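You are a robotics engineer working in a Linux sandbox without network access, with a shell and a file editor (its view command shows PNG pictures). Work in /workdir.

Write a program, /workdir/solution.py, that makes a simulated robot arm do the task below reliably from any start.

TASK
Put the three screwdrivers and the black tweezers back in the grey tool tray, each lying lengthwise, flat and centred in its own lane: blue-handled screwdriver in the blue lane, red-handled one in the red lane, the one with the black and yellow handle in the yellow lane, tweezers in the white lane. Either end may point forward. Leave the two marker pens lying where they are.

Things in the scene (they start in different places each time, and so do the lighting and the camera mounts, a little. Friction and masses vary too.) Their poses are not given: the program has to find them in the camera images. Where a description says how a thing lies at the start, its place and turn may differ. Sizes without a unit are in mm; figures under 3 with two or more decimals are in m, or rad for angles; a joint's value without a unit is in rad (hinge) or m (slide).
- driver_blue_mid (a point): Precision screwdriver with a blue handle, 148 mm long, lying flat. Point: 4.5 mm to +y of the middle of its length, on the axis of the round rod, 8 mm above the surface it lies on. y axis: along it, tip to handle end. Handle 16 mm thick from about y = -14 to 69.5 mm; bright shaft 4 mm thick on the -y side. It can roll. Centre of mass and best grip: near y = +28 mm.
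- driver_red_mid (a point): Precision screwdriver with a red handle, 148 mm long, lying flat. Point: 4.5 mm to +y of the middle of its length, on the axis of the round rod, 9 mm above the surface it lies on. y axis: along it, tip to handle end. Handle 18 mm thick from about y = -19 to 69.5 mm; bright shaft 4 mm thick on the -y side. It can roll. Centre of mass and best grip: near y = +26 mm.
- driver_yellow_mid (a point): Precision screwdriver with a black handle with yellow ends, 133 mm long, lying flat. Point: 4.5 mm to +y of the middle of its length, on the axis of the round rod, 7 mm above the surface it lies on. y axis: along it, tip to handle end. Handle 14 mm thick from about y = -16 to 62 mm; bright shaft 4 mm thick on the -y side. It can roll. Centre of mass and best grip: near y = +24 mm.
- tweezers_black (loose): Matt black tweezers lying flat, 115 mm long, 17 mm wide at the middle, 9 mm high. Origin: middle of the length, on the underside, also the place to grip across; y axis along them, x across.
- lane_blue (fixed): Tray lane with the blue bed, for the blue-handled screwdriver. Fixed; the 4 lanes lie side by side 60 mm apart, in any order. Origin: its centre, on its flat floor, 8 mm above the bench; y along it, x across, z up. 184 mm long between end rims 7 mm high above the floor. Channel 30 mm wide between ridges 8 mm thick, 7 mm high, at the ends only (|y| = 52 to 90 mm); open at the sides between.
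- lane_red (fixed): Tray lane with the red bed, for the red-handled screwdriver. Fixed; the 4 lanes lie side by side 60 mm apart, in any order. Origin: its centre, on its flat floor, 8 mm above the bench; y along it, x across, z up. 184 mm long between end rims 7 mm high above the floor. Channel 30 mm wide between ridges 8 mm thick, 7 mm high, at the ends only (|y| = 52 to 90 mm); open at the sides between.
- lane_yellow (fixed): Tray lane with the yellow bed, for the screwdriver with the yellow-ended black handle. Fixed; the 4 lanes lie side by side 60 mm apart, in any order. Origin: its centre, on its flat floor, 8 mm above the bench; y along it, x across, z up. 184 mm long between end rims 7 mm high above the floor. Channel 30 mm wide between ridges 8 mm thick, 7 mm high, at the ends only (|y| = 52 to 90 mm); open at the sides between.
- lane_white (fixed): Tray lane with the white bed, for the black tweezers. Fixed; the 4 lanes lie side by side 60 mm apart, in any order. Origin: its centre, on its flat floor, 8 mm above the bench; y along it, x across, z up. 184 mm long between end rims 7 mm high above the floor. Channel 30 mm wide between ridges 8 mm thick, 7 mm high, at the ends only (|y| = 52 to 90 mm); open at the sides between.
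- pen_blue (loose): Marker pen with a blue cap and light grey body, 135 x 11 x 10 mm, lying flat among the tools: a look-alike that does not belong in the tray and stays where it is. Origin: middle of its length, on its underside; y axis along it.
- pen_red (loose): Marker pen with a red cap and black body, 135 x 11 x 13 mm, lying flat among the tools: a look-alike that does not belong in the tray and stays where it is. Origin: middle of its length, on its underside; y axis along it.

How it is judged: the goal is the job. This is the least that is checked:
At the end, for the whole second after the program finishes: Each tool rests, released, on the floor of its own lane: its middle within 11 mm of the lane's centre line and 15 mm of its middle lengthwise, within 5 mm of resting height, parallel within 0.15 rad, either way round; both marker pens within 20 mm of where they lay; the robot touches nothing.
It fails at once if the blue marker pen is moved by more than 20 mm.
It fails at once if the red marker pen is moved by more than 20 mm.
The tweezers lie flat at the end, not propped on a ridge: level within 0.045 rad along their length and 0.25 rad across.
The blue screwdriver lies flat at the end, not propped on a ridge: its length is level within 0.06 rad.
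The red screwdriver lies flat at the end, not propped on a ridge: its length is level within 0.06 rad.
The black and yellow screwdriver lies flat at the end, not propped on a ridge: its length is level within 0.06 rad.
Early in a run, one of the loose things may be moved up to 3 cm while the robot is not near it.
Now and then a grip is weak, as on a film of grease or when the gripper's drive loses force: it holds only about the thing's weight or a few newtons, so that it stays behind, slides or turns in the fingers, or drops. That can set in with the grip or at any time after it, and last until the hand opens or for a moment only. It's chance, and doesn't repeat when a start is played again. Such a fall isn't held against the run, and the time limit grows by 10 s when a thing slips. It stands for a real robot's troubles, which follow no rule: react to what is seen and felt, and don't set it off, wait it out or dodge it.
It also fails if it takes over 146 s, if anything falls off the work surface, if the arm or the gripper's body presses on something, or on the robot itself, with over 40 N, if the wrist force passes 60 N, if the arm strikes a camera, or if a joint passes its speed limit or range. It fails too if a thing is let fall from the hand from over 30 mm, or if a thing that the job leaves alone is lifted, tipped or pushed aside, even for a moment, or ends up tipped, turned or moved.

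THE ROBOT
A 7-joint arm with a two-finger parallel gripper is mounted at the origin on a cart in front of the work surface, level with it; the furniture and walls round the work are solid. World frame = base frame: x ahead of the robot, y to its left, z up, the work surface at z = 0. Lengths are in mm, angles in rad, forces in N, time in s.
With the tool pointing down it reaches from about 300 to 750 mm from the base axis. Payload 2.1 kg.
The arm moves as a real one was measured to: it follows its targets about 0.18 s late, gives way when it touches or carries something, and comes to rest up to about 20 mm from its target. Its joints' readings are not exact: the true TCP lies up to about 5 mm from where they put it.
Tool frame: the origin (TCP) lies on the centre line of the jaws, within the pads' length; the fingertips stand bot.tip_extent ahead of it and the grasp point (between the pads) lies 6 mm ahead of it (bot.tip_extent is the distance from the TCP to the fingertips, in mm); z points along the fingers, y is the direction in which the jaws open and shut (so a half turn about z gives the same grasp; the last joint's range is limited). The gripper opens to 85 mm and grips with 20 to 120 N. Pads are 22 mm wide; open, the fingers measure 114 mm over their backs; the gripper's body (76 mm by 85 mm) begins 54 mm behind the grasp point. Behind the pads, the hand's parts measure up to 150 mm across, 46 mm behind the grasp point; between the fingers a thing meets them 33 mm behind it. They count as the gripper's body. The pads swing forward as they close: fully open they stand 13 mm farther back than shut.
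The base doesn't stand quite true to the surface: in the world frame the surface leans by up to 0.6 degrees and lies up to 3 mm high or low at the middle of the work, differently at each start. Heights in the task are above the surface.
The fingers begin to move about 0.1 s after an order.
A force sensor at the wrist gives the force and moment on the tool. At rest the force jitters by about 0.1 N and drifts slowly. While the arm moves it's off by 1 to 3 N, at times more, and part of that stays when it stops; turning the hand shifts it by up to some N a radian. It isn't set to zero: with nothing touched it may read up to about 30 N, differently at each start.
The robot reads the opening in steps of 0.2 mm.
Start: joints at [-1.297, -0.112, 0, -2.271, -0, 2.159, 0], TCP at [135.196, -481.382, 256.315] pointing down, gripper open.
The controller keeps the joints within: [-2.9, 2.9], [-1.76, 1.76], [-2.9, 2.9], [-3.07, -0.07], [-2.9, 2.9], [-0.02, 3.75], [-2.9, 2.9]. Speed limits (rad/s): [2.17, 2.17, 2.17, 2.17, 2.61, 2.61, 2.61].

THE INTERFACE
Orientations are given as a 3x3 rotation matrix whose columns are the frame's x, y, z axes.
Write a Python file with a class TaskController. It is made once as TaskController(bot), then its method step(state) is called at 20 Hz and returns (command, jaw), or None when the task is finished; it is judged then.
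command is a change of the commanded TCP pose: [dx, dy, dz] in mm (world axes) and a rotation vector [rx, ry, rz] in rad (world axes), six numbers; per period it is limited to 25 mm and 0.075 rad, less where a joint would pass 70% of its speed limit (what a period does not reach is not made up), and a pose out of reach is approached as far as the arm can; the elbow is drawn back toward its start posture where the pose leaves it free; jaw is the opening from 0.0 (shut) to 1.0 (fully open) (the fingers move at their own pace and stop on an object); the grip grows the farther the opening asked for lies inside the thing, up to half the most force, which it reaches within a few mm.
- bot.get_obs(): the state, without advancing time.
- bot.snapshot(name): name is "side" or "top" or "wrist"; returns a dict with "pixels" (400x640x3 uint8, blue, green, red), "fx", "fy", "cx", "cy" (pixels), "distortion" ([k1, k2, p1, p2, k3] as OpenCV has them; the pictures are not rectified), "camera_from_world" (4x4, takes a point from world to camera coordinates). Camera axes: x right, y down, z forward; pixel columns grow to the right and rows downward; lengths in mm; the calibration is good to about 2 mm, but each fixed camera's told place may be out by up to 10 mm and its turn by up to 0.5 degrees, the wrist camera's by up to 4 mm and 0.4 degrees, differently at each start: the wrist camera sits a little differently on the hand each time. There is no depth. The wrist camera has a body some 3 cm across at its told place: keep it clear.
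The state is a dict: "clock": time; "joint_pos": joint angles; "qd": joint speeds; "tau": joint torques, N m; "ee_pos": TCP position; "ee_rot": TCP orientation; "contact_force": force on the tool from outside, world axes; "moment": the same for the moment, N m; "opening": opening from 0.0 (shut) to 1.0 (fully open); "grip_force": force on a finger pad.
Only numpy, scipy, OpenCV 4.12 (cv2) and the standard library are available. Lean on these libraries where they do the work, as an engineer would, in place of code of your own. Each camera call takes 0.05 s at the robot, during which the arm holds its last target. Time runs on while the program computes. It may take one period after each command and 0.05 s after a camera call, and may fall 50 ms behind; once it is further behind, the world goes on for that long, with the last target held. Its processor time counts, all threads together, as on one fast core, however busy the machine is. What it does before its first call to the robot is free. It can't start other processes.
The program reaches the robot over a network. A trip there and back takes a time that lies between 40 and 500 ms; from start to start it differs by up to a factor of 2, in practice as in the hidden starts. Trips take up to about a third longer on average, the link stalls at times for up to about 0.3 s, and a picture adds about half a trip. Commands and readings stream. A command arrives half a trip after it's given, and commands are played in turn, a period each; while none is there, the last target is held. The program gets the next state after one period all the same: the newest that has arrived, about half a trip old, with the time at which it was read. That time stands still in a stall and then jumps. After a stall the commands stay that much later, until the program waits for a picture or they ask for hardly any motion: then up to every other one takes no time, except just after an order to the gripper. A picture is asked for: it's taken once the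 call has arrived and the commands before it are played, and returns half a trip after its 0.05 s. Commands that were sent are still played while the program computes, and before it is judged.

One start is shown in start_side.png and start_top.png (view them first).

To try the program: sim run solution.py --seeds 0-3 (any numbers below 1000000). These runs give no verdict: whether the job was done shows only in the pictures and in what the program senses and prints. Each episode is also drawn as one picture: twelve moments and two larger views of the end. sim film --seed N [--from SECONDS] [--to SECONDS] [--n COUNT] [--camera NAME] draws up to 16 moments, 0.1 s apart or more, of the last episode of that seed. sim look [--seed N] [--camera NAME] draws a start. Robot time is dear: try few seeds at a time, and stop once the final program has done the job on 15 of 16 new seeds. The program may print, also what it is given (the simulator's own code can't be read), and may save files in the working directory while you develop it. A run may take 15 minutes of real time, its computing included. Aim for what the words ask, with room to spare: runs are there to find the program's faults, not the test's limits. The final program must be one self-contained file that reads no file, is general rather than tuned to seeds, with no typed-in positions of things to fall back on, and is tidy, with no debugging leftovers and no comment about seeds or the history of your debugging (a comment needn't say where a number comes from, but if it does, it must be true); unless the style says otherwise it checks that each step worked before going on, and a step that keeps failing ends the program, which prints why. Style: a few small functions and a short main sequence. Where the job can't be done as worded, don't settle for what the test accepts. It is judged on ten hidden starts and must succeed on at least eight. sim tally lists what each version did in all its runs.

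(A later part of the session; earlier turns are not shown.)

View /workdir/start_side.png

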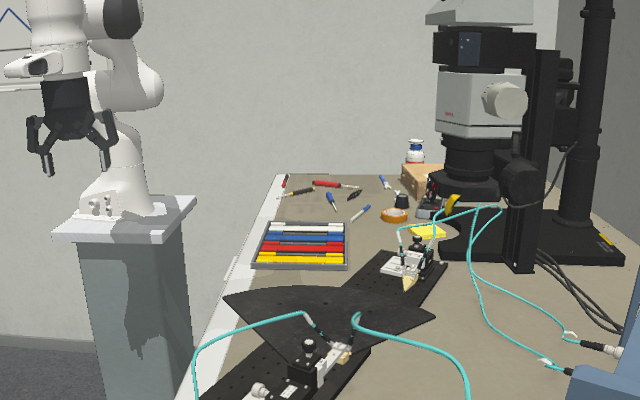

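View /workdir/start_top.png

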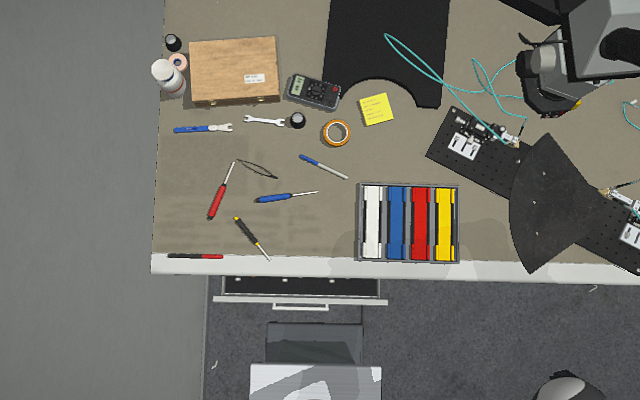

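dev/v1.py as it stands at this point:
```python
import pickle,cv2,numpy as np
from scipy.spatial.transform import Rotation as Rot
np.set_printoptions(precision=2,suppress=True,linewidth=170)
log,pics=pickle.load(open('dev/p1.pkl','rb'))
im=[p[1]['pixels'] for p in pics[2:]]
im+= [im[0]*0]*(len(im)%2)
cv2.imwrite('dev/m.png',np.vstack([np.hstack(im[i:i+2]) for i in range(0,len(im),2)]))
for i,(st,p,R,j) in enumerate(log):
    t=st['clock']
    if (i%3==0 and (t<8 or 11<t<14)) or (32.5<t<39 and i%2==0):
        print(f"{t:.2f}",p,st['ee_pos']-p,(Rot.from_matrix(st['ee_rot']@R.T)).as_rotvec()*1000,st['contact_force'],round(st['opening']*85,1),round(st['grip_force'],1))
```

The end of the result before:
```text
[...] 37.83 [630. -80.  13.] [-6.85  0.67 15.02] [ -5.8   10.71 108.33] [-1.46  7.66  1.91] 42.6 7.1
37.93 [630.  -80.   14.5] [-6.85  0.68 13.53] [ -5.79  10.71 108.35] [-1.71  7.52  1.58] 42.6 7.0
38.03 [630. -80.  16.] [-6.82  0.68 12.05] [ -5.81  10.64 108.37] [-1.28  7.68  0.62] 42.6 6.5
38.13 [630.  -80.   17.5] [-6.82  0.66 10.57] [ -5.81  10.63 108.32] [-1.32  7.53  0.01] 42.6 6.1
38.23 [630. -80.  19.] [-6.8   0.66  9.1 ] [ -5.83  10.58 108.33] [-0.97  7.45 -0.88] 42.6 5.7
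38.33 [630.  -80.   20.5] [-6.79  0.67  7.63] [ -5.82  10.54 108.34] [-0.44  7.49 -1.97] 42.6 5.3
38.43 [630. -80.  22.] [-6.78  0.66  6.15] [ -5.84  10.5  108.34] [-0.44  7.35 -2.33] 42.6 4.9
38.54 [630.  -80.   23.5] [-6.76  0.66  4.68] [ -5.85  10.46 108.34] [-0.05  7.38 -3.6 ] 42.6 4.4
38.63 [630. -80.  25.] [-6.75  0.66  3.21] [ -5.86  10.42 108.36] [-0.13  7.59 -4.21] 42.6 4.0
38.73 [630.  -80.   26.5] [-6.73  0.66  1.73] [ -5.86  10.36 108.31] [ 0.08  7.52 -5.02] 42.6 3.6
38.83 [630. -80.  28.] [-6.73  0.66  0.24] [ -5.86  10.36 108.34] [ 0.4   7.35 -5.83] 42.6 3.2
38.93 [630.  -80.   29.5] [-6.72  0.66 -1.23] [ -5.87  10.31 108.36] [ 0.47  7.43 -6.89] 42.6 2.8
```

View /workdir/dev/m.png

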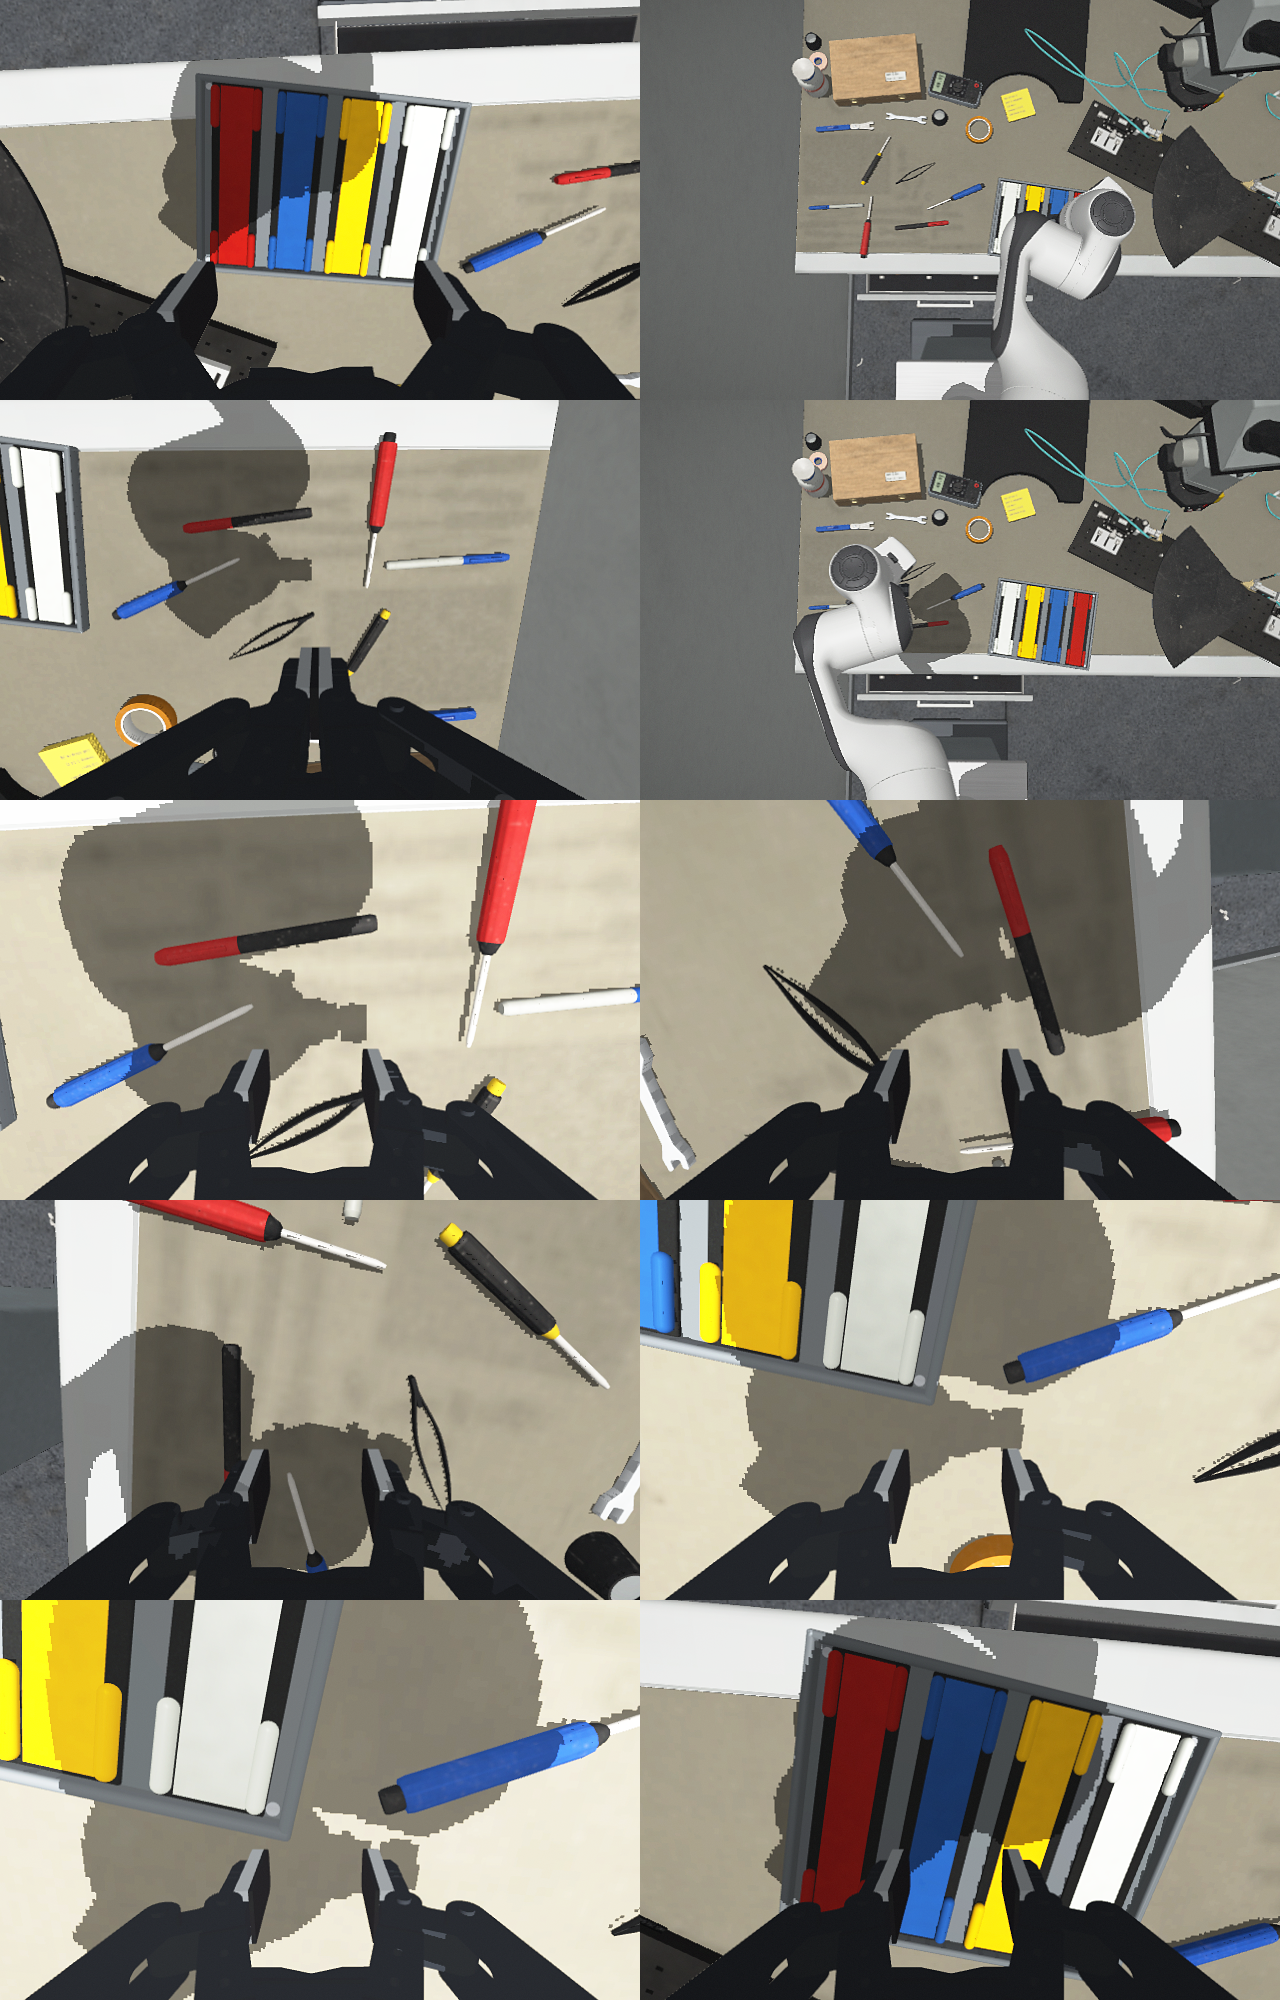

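```bash
cd /workdir; cat > dev/v2.py <<'E'
import pickle,cv2,numpy as np
log,pics=pickle.load(open('dev/p1.pkl','rb'))
def K(s): return np.array([[s['fx'],0,s['cx']],[0,s['fy'],s['cy']],[0,0,1]])
def w(s,uv,z):
    r=np.r_[cv2.undistortPoints(np.array([[uv]],float),K(s),s['distortion'])[0,0],1]
    T=np.linalg.inv(s['camera_from_world']); d=T[:3,:3]@r
    return (T[:3,3]+d*(z-T[2,3])/d[2])[:2]
def strip(i,a,b,z,hw=25,hl=100,k=6):
    s=pics[i][1]; A,B=w(s,a,z),w(s,b,z); c=(A+B)/2; L=np.linalg.norm(B-A); e=(B-A)/L; n=np.array([e[1],-e[0]]); print(c,L)
    o=c-e*hl-n*hw
    H=s['camera_from_world'][:3]@np.array([[e[0]/k,n[0]/k,o[0]],[e[1]/k,n[1]/k,o[1]],[0,0,z],[0,0,1]])
    m=cv2.initUndistortRectifyMap(K(s),s['distortion'],np.linalg.inv(H),np.eye(3),(2*hl*k,2*hw*k),cv2.CV_32FC1)
    im=cv2.remap(s['pixels'],*m,cv2.INTER_CUBIC)
    for x in range(-hl,hl,10):
        cv2.line(im,((x+hl)*k,0),((x+hl)*k,40),(0,255,0),1); cv2.putText(im,str(x),((x+hl)*k+2,14),0,.45,(0,255,0))
    for y in range(-hw,hw,5): cv2.line(im,(0,(y+hw)*k),(30 if y%10==0 else 15,(y+hw)*k),(0,255,0),1)
    return im
ims=[strip(6,(252,207),(48,303),12,15),strip(4,(367,187),(390,33),13,15),strip(8,(608,187),(446,28),11,15),strip(4,(230,258),(313,213),10,15),strip(8,(447,312),(411,176),10,15),strip(6,(377,122),(155,158),10,15),strip(4,(384,166),(510,157),9,15),strip(2,(303,92),(289,272),12,100)]
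cv2.imwrite('dev/m.png',np.vstack(ims))
E
python3 dev/v2.py; mkdir -p dev/tops; for i in 1 2 3 4 5 6 7 8; do cp pics/look_$i.png dev/tops/$((i-1)).png; done; for s in $(seq 8 31); do p=$(sim look --seed $s --camera top | cut -d' ' -f2); cp $p dev/tops/$s.png; done
```

View /workdir/dev/m.png

```text
[566.03810191  11.64775857] 166.31637675469588
[483.97710023 231.31399377] 157.9671725504837
[650.04856059 218.43087579] 144.92121673034032
[624.31888667 113.5176048 ] 115.7138289162757
[616.38311171 120.61842467] 105.07467720787407
[489.25538494  97.68838628] 139.7832195661295
[533.62709461 311.96275021] 140.00288374145117
[ 490.15030073 -236.82722058] 187.35857927840829
```

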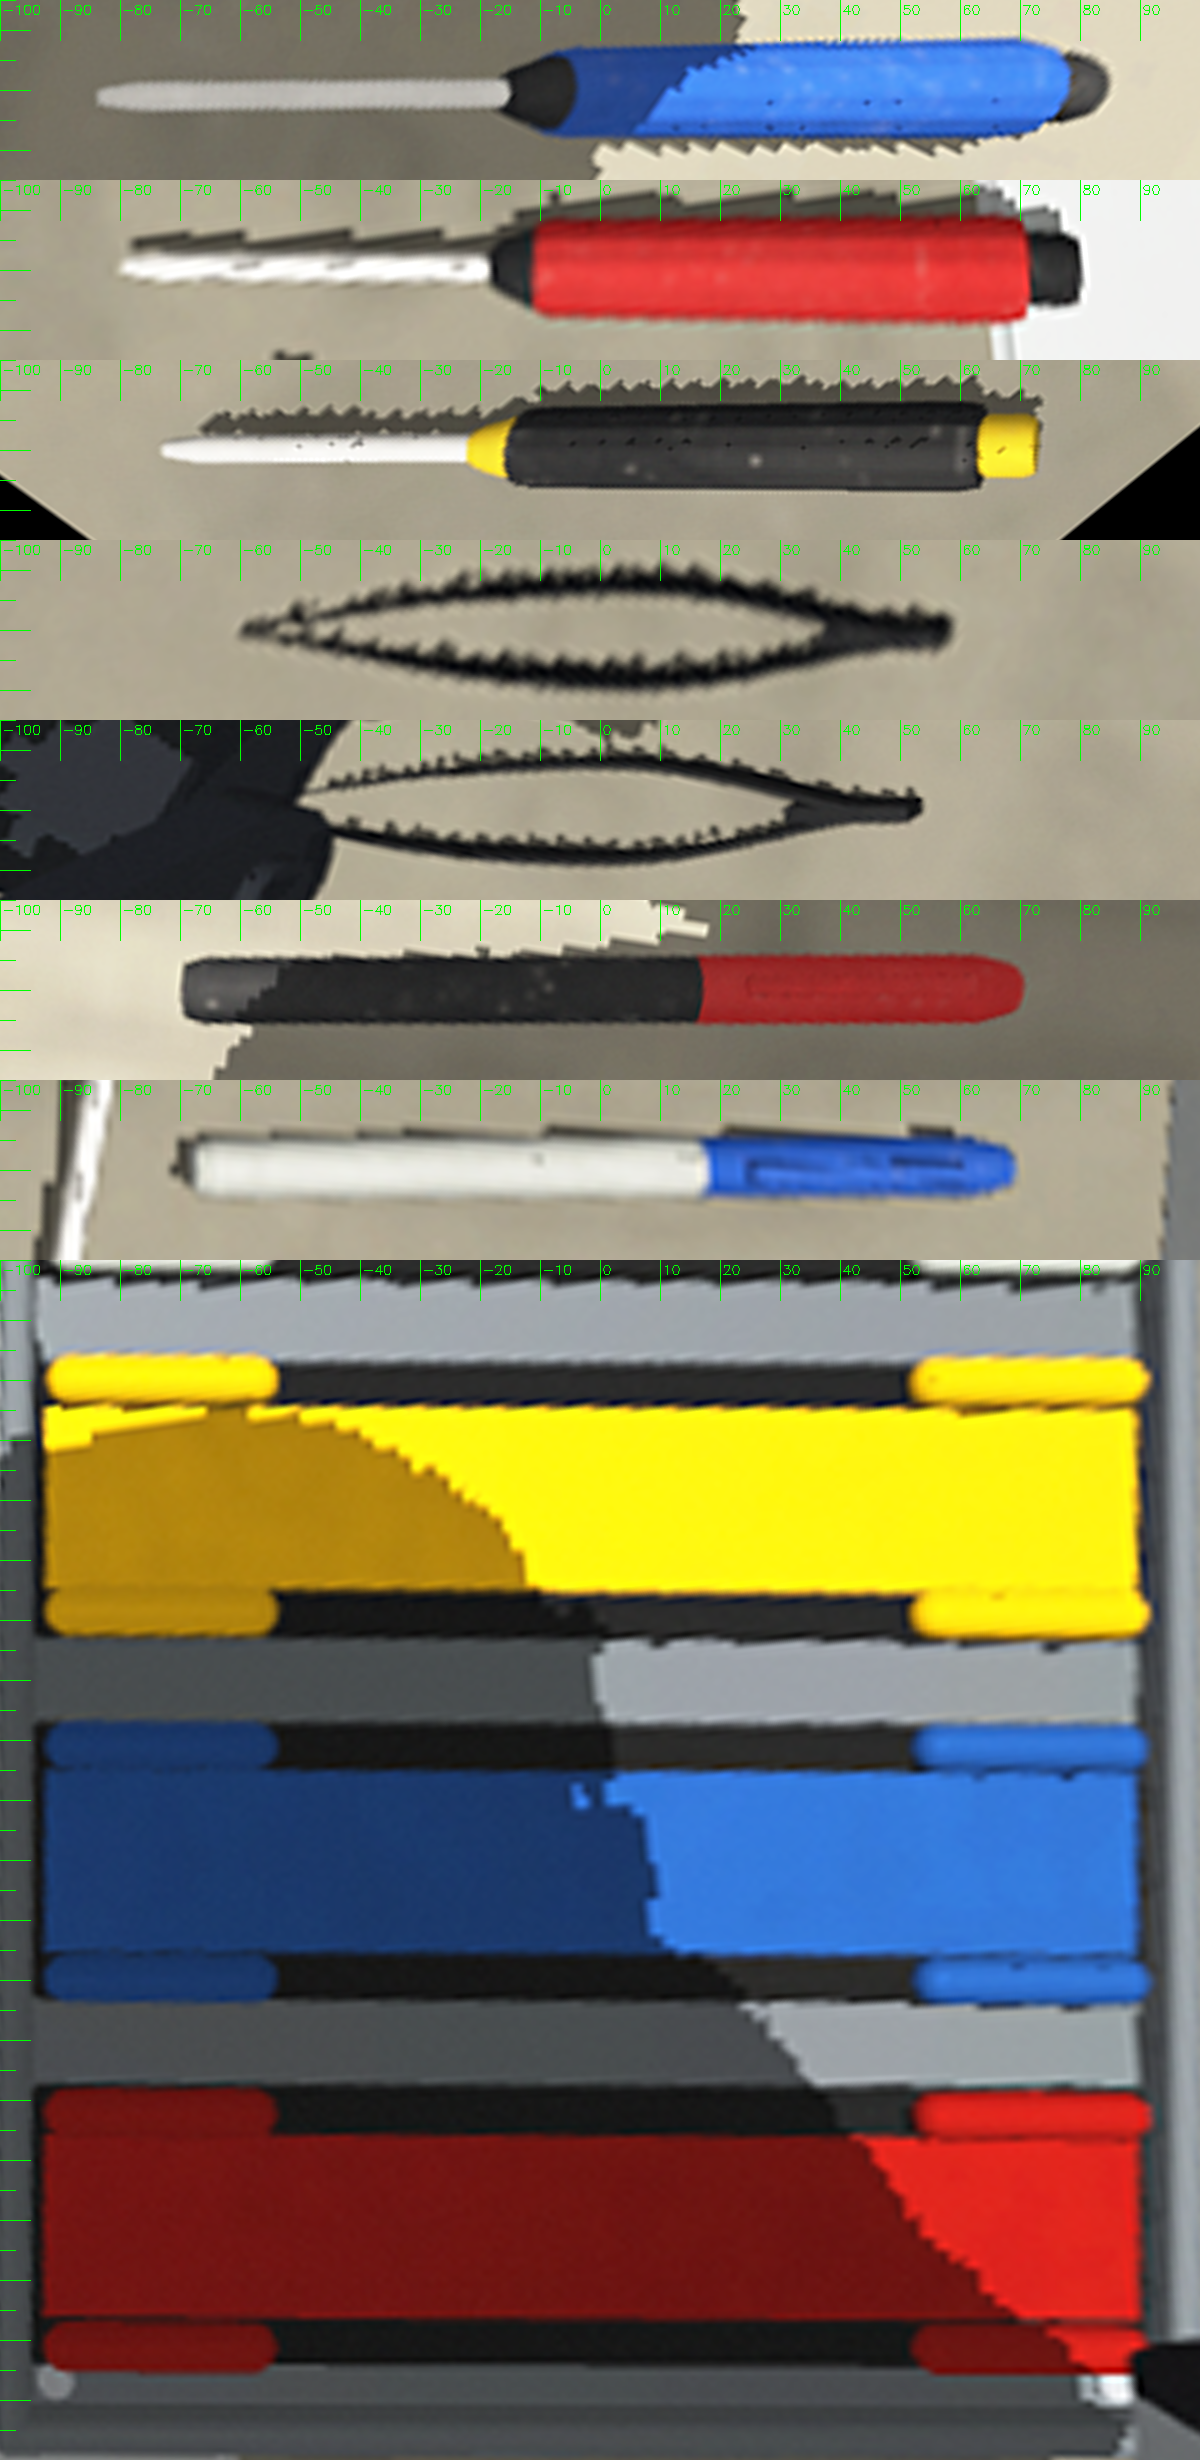

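```bash
cd /workdir; mkdir -p dev/cal; cat > dev/p2.py <<'E'
import numpy as np, pickle
class TaskController:
    def __init__(s,bot): s.bot=bot
    def step(s,st):
        d={n:s.bot.snapshot(n) for n in('top','wrist')}; d['st']=s.bot.get_obs()
        pickle.dump(d,open(f"dev/cal/{d['top']['fx']:.3f}.pkl",'wb'))
E
sim run dev/p2.py --seeds 0-7 | grep ran; cat > dev/v3.py <<'E'
import pickle,cv2,numpy as np,glob
np.set_printoptions(precision=2,suppress=True,linewidth=170)
ims=[]
for f in sorted(glob.glob('dev/cal/*')):
    d=pickle.load(open(f,'rb')); s=d['wrist']; st=d['st']
    T=np.eye(4);T[:3,:3]=st['ee_rot'];T[:3,3]=st['ee_pos']
    C=np.linalg.inv(s['camera_from_world']@T)
    K=np.array([[s['fx'],0,s['cx']],[0,s['fy'],s['cy']],[0,0,1]])
    m=cv2.morphologyEx((s['pixels'].max(2)<55).astype('u1'),cv2.MORPH_OPEN,np.ones((3,3)))
    out=[]
    for sg,(a,b) in((1,(185,250)),(-1,(390,455))):
        v,u=np.nonzero(m[225:300,a:b]); v0=v.min(); uu=u[v<v0+10]
        uv=(a+(uu.max()+.5 if sg>0 else uu.min()-.5),225+v0-.5)
        r=C[:3,:3]@np.r_[cv2.undistortPoints(np.array([[uv]],float),K,s['distortion'])[0,0],1]
        out.append(C[:3,3]+r*(12-C[2,3])/r[2]); print(np.array(uv),end=' ')
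    print(C[:3,3],C[:3,2]*100,round(s['fx']),round(s['cx']),round(s['cy']),(out[0]+out[1])/2,out[0]-out[1])
    ims.append(cv2.resize(s['pixels'][220:340,150:490],None,fx=2,fy=2))
cv2.imwrite('dev/m.png',np.vstack([np.hstack(ims[i:i+2]) for i in range(0,8,2)]))
E
python3 dev/v3.py; python3 -c "
import cv2,numpy as np
im=[cv2.imread(f'dev/tops/{i}.png')[90:290,130:500] for i in range(8,32)]
cv2.imwrite('dev/m2.png',np.vstack([np.hstack(im[i:i+4]) for i in range(0,24,4)]))"
```

View /workdir/dev/m.png

View /workdir/dev/m2.png

```text
seed 0: ran (1.64 s)
seed 1: ran (1.55 s)
seed 2: ran (1.57 s)
seed 3: ran (1.54 s)
seed 4: ran (1.58 s)
seed 5: ran (1.6 s)
seed 6: ran (1.61 s)
seed 7: ran (1.63 s)
[209.5 256.5] [395.5 254.5] [ -72.83   -3.38 -118.9 ] [28.78  0.12 95.77] 335 322 197 [-7.17  5.41 12.  ] [ 0.91 80.22  0.  ]
Traceback (most recent call last):
  File "/workdir/dev/v3.py", line 18, in <module>
    cv2.imwrite('dev/m.png',np.vstack([np.hstack(ims[i:i+2]) for i in range(0,8,2)]))
                                       ~~~~~~~~~^^^^^^^^^^^^
ValueError: need at least one array to concatenate
```

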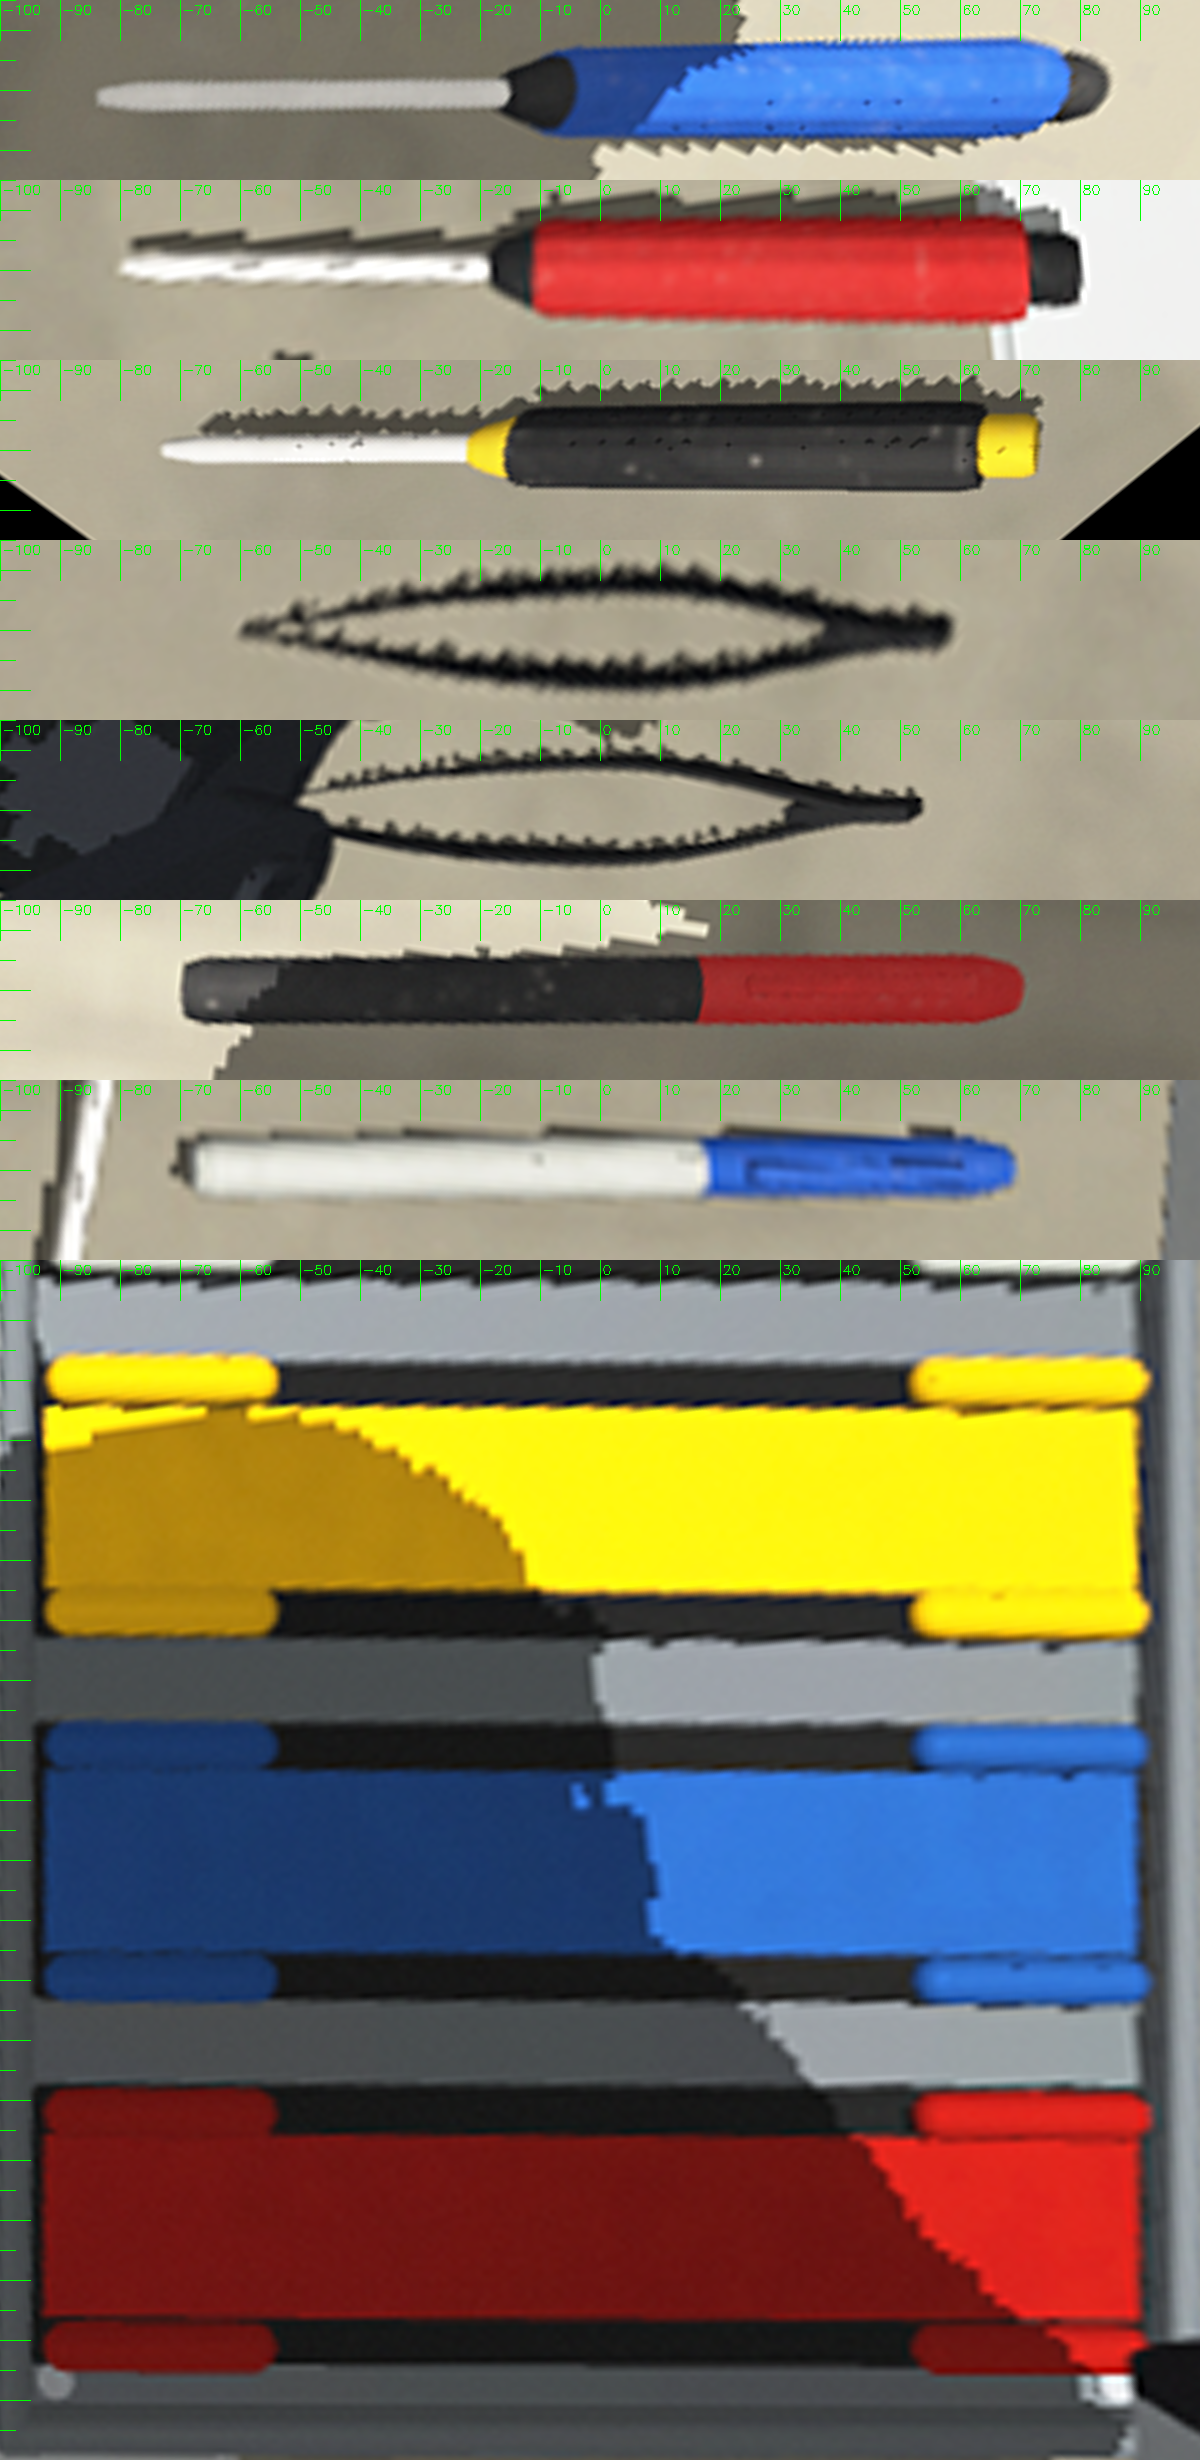

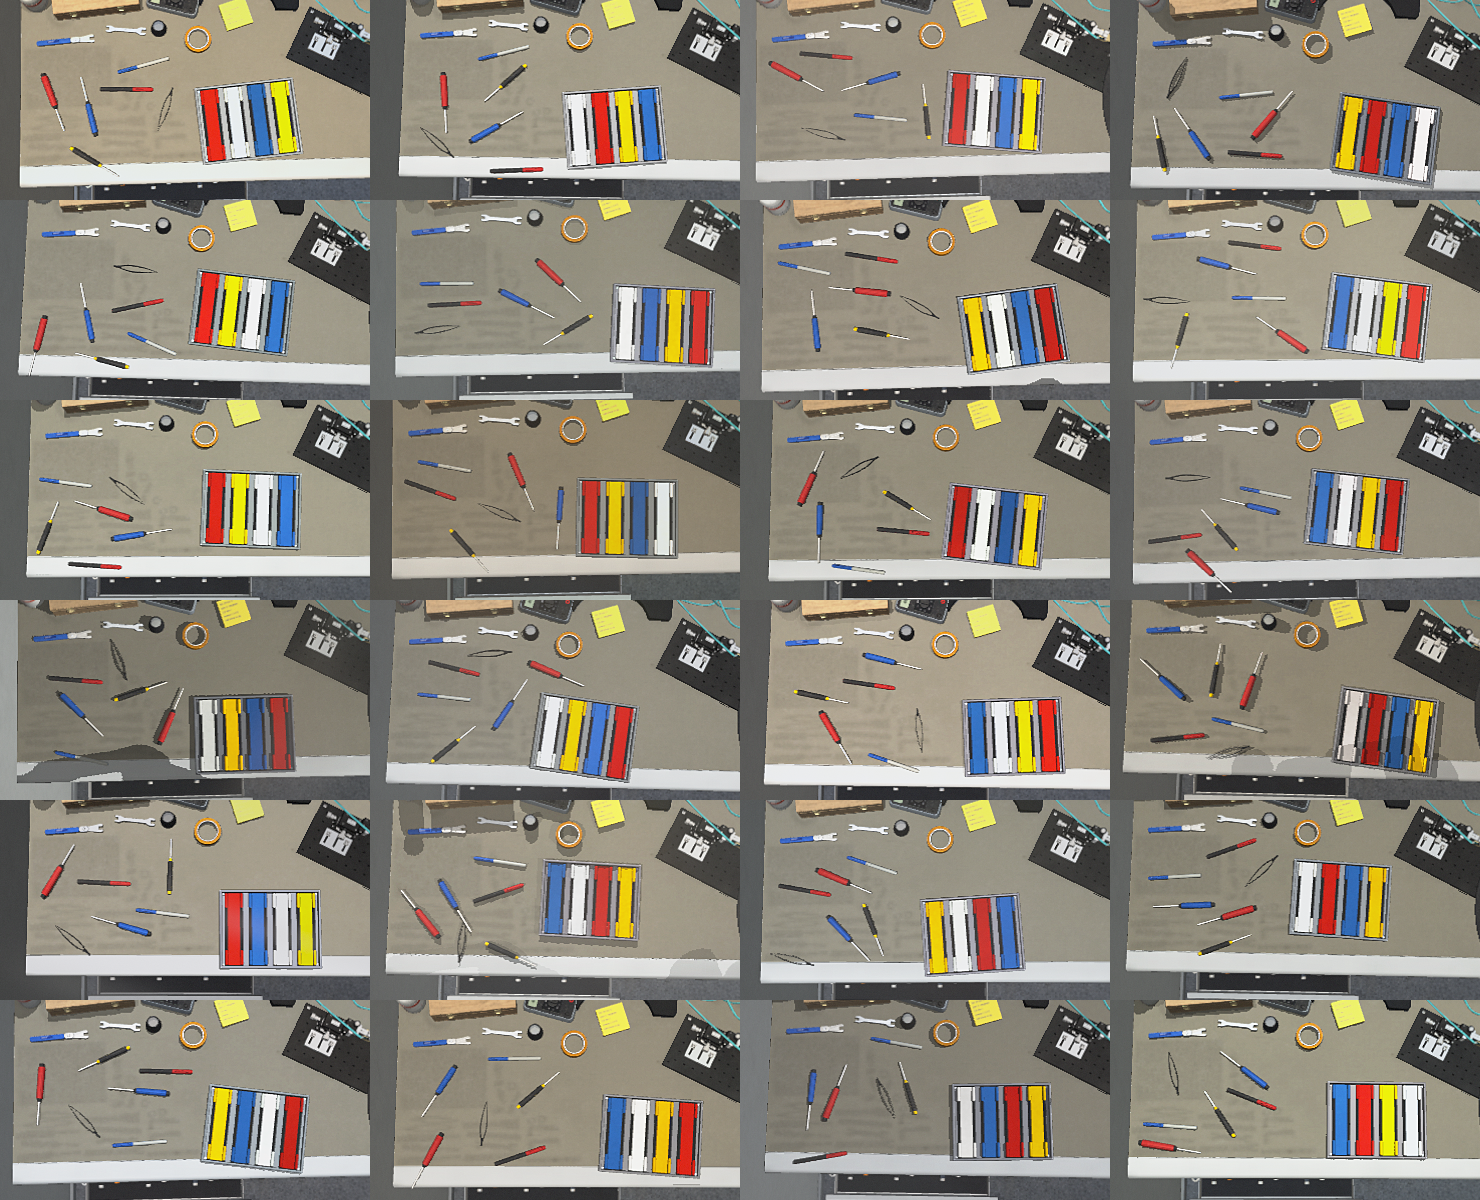

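```bash
cd /workdir; mkdir -p dev/wr; for s in 0 1 2 3 4 5 6 7 8 10 11 17 20 23 24 25 30 31; do p=$(sim look --seed $s --camera wrist | cut -d' ' -f2); cp $p dev/wr/$s.png; done
cat > dev/v3.py <<'E'
import pickle,cv2,numpy as np,glob
np.set_printoptions(precision=2,suppress=True,linewidth=170)
ims=[]
d=pickle.load(open(glob.glob('dev/cal/*')[0],'rb')); s=d['wrist']; st=d['st']; print(d['top']['camera_from_world'])
for f in sorted(glob.glob('dev/wr/*')):
    s['pixels']=cv2.imread(f)
    T=np.eye(4);T[:3,:3]=st['ee_rot'];T[:3,3]=st['ee_pos']
    C=np.linalg.inv(s['camera_from_world']@T)
    K=np.array([[s['fx'],0,s['cx']],[0,s['fy'],s['cy']],[0,0,1]])
    V=s['pixels'].max(2); bg=np.median(V[200:300,260:380])
    m=cv2.morphologyEx((V<.5*bg).astype('u1'),cv2.MORPH_OPEN,np.ones((3,3)))
    out=[]
    for sg,(a,b) in((1,(175,260)),(-1,(370,455))):
        v,u=np.nonzero(m[225:300,a:b]); v0=v.min(); uu=u[v<v0+10]
        uv=(a+(uu.max()+.5 if sg>0 else uu.min()-.5),225+v0-.5)
        r=C[:3,:3]@np.r_[cv2.undistortPoints(np.array([[uv]],float),K,s['distortion'])[0,0],1]
        out.append(C[:3,3]+r*(12-C[2,3])/r[2]); print(np.array(uv),end=' '); cv2.circle(s['pixels'],(int(uv[0]),int(uv[1])),2,(0,255,0))
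    print(f,bg,(out[0]+out[1])/2,out[0]-out[1])
    ims.append(cv2.resize(s['pixels'][220:400,150:490],None,fx=1.5,fy=1.5))
cv2.imwrite('dev/m.png',np.vstack([np.hstack(ims[i:i+3]) for i in range(0,18,3)]))
E
python3 dev/v3.py
```

View /workdir/dev/m.png

```text
[[  -0.01   -1.      0.02  -11.17]
 [  -1.      0.01   -0.09  525.65]
 [   0.09   -0.02   -1.   1298.42]
 [   0.      0.      0.      1.  ]]
[214.5 261.5] [414.5 260.5] dev/wr/0.png 119.0 [-4.53  0.24 12.  ] [ 0.43 86.7   0.  ]
[206.5 259.5] [405.5 258.5] dev/wr/1.png 99.0 [-5.49  3.91 12.  ] [ 0.44 86.11  0.  ]
[208.5 258.5] [404.5 257.5] dev/wr/10.png 99.0 [-5.97  3.69 12.  ] [ 0.44 84.72  0.  ]
[216.5 259.5] [413.5 259.5] dev/wr/11.png 129.0 [-5.25 -0.01 12.  ] [-0.05 85.26  0.  ]
[208.5 251.5] [412.5 251.5] dev/wr/17.png 99.0 [-9.06  1.9  12.  ] [-0.05 87.63  0.  ]
[214.5 260.5] [412.5 261.5] dev/wr/2.png 112.0 [-4.53  0.63 12.  ] [-0.53 85.82  0.  ]
[211.5 256.5] [413.5 255.5] dev/wr/20.png 96.0 [-6.92  1.08 12.  ] [ 0.43 87.15  0.  ]
[211.5 259.5] [414.5 260.5] dev/wr/23.png 142.0 [-5.01  0.84 12.  ] [-0.53 87.91  0.  ]
[205.5 247.5] [393.5 245.5] dev/wr/24.png 89.0 [-11.41   6.62  12.  ] [ 0.89 80.39  0.  ]
[206.5 259.5] [405.5 258.5] dev/wr/25.png 118.0 [-5.49  3.91 12.  ] [ 0.44 86.11  0.  ]
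[211.5 256.5] [412.5 255.5] dev/wr/3.png 99.0 [-6.92  1.3  12.  ] [ 0.43 86.71  0.  ]
[214.5 258.5] [410.5 257.5] dev/wr/30.png 100.0 [-5.97  1.09 12.  ] [ 0.43 84.72  0.  ]
[218.5 250.5] [418.5 250.5] dev/wr/31.png 91.0 [-9.53 -1.54 12.  ] [-0.06 85.82  0.  ]
[214.5 250.5] [409.5 249.5] dev/wr/4.png 82.0 [-9.76  1.27 12.  ] [ 0.42 83.64  0.  ]
[215.5 246.5] [413.5 246.5] dev/wr/5.png 88.0 [-11.4    0.16  12.  ] [-0.06 84.64  0.  ]
[213.5 258.5] [416.5 257.5] dev/wr/6.png 81.0 [-5.97  0.01 12.  ] [ 0.43 87.74  0.  ]
[209.5 256.5] [395.5 254.5] dev/wr/7.png 96.0 [-7.17  5.41 12.  ] [ 0.91 80.22  0.  ]
[209.5 257.5] [393.5 255.5] dev/wr/8.png 89.0 [-6.69  5.85 12.  ] [ 0.92 79.43  0.  ]
```

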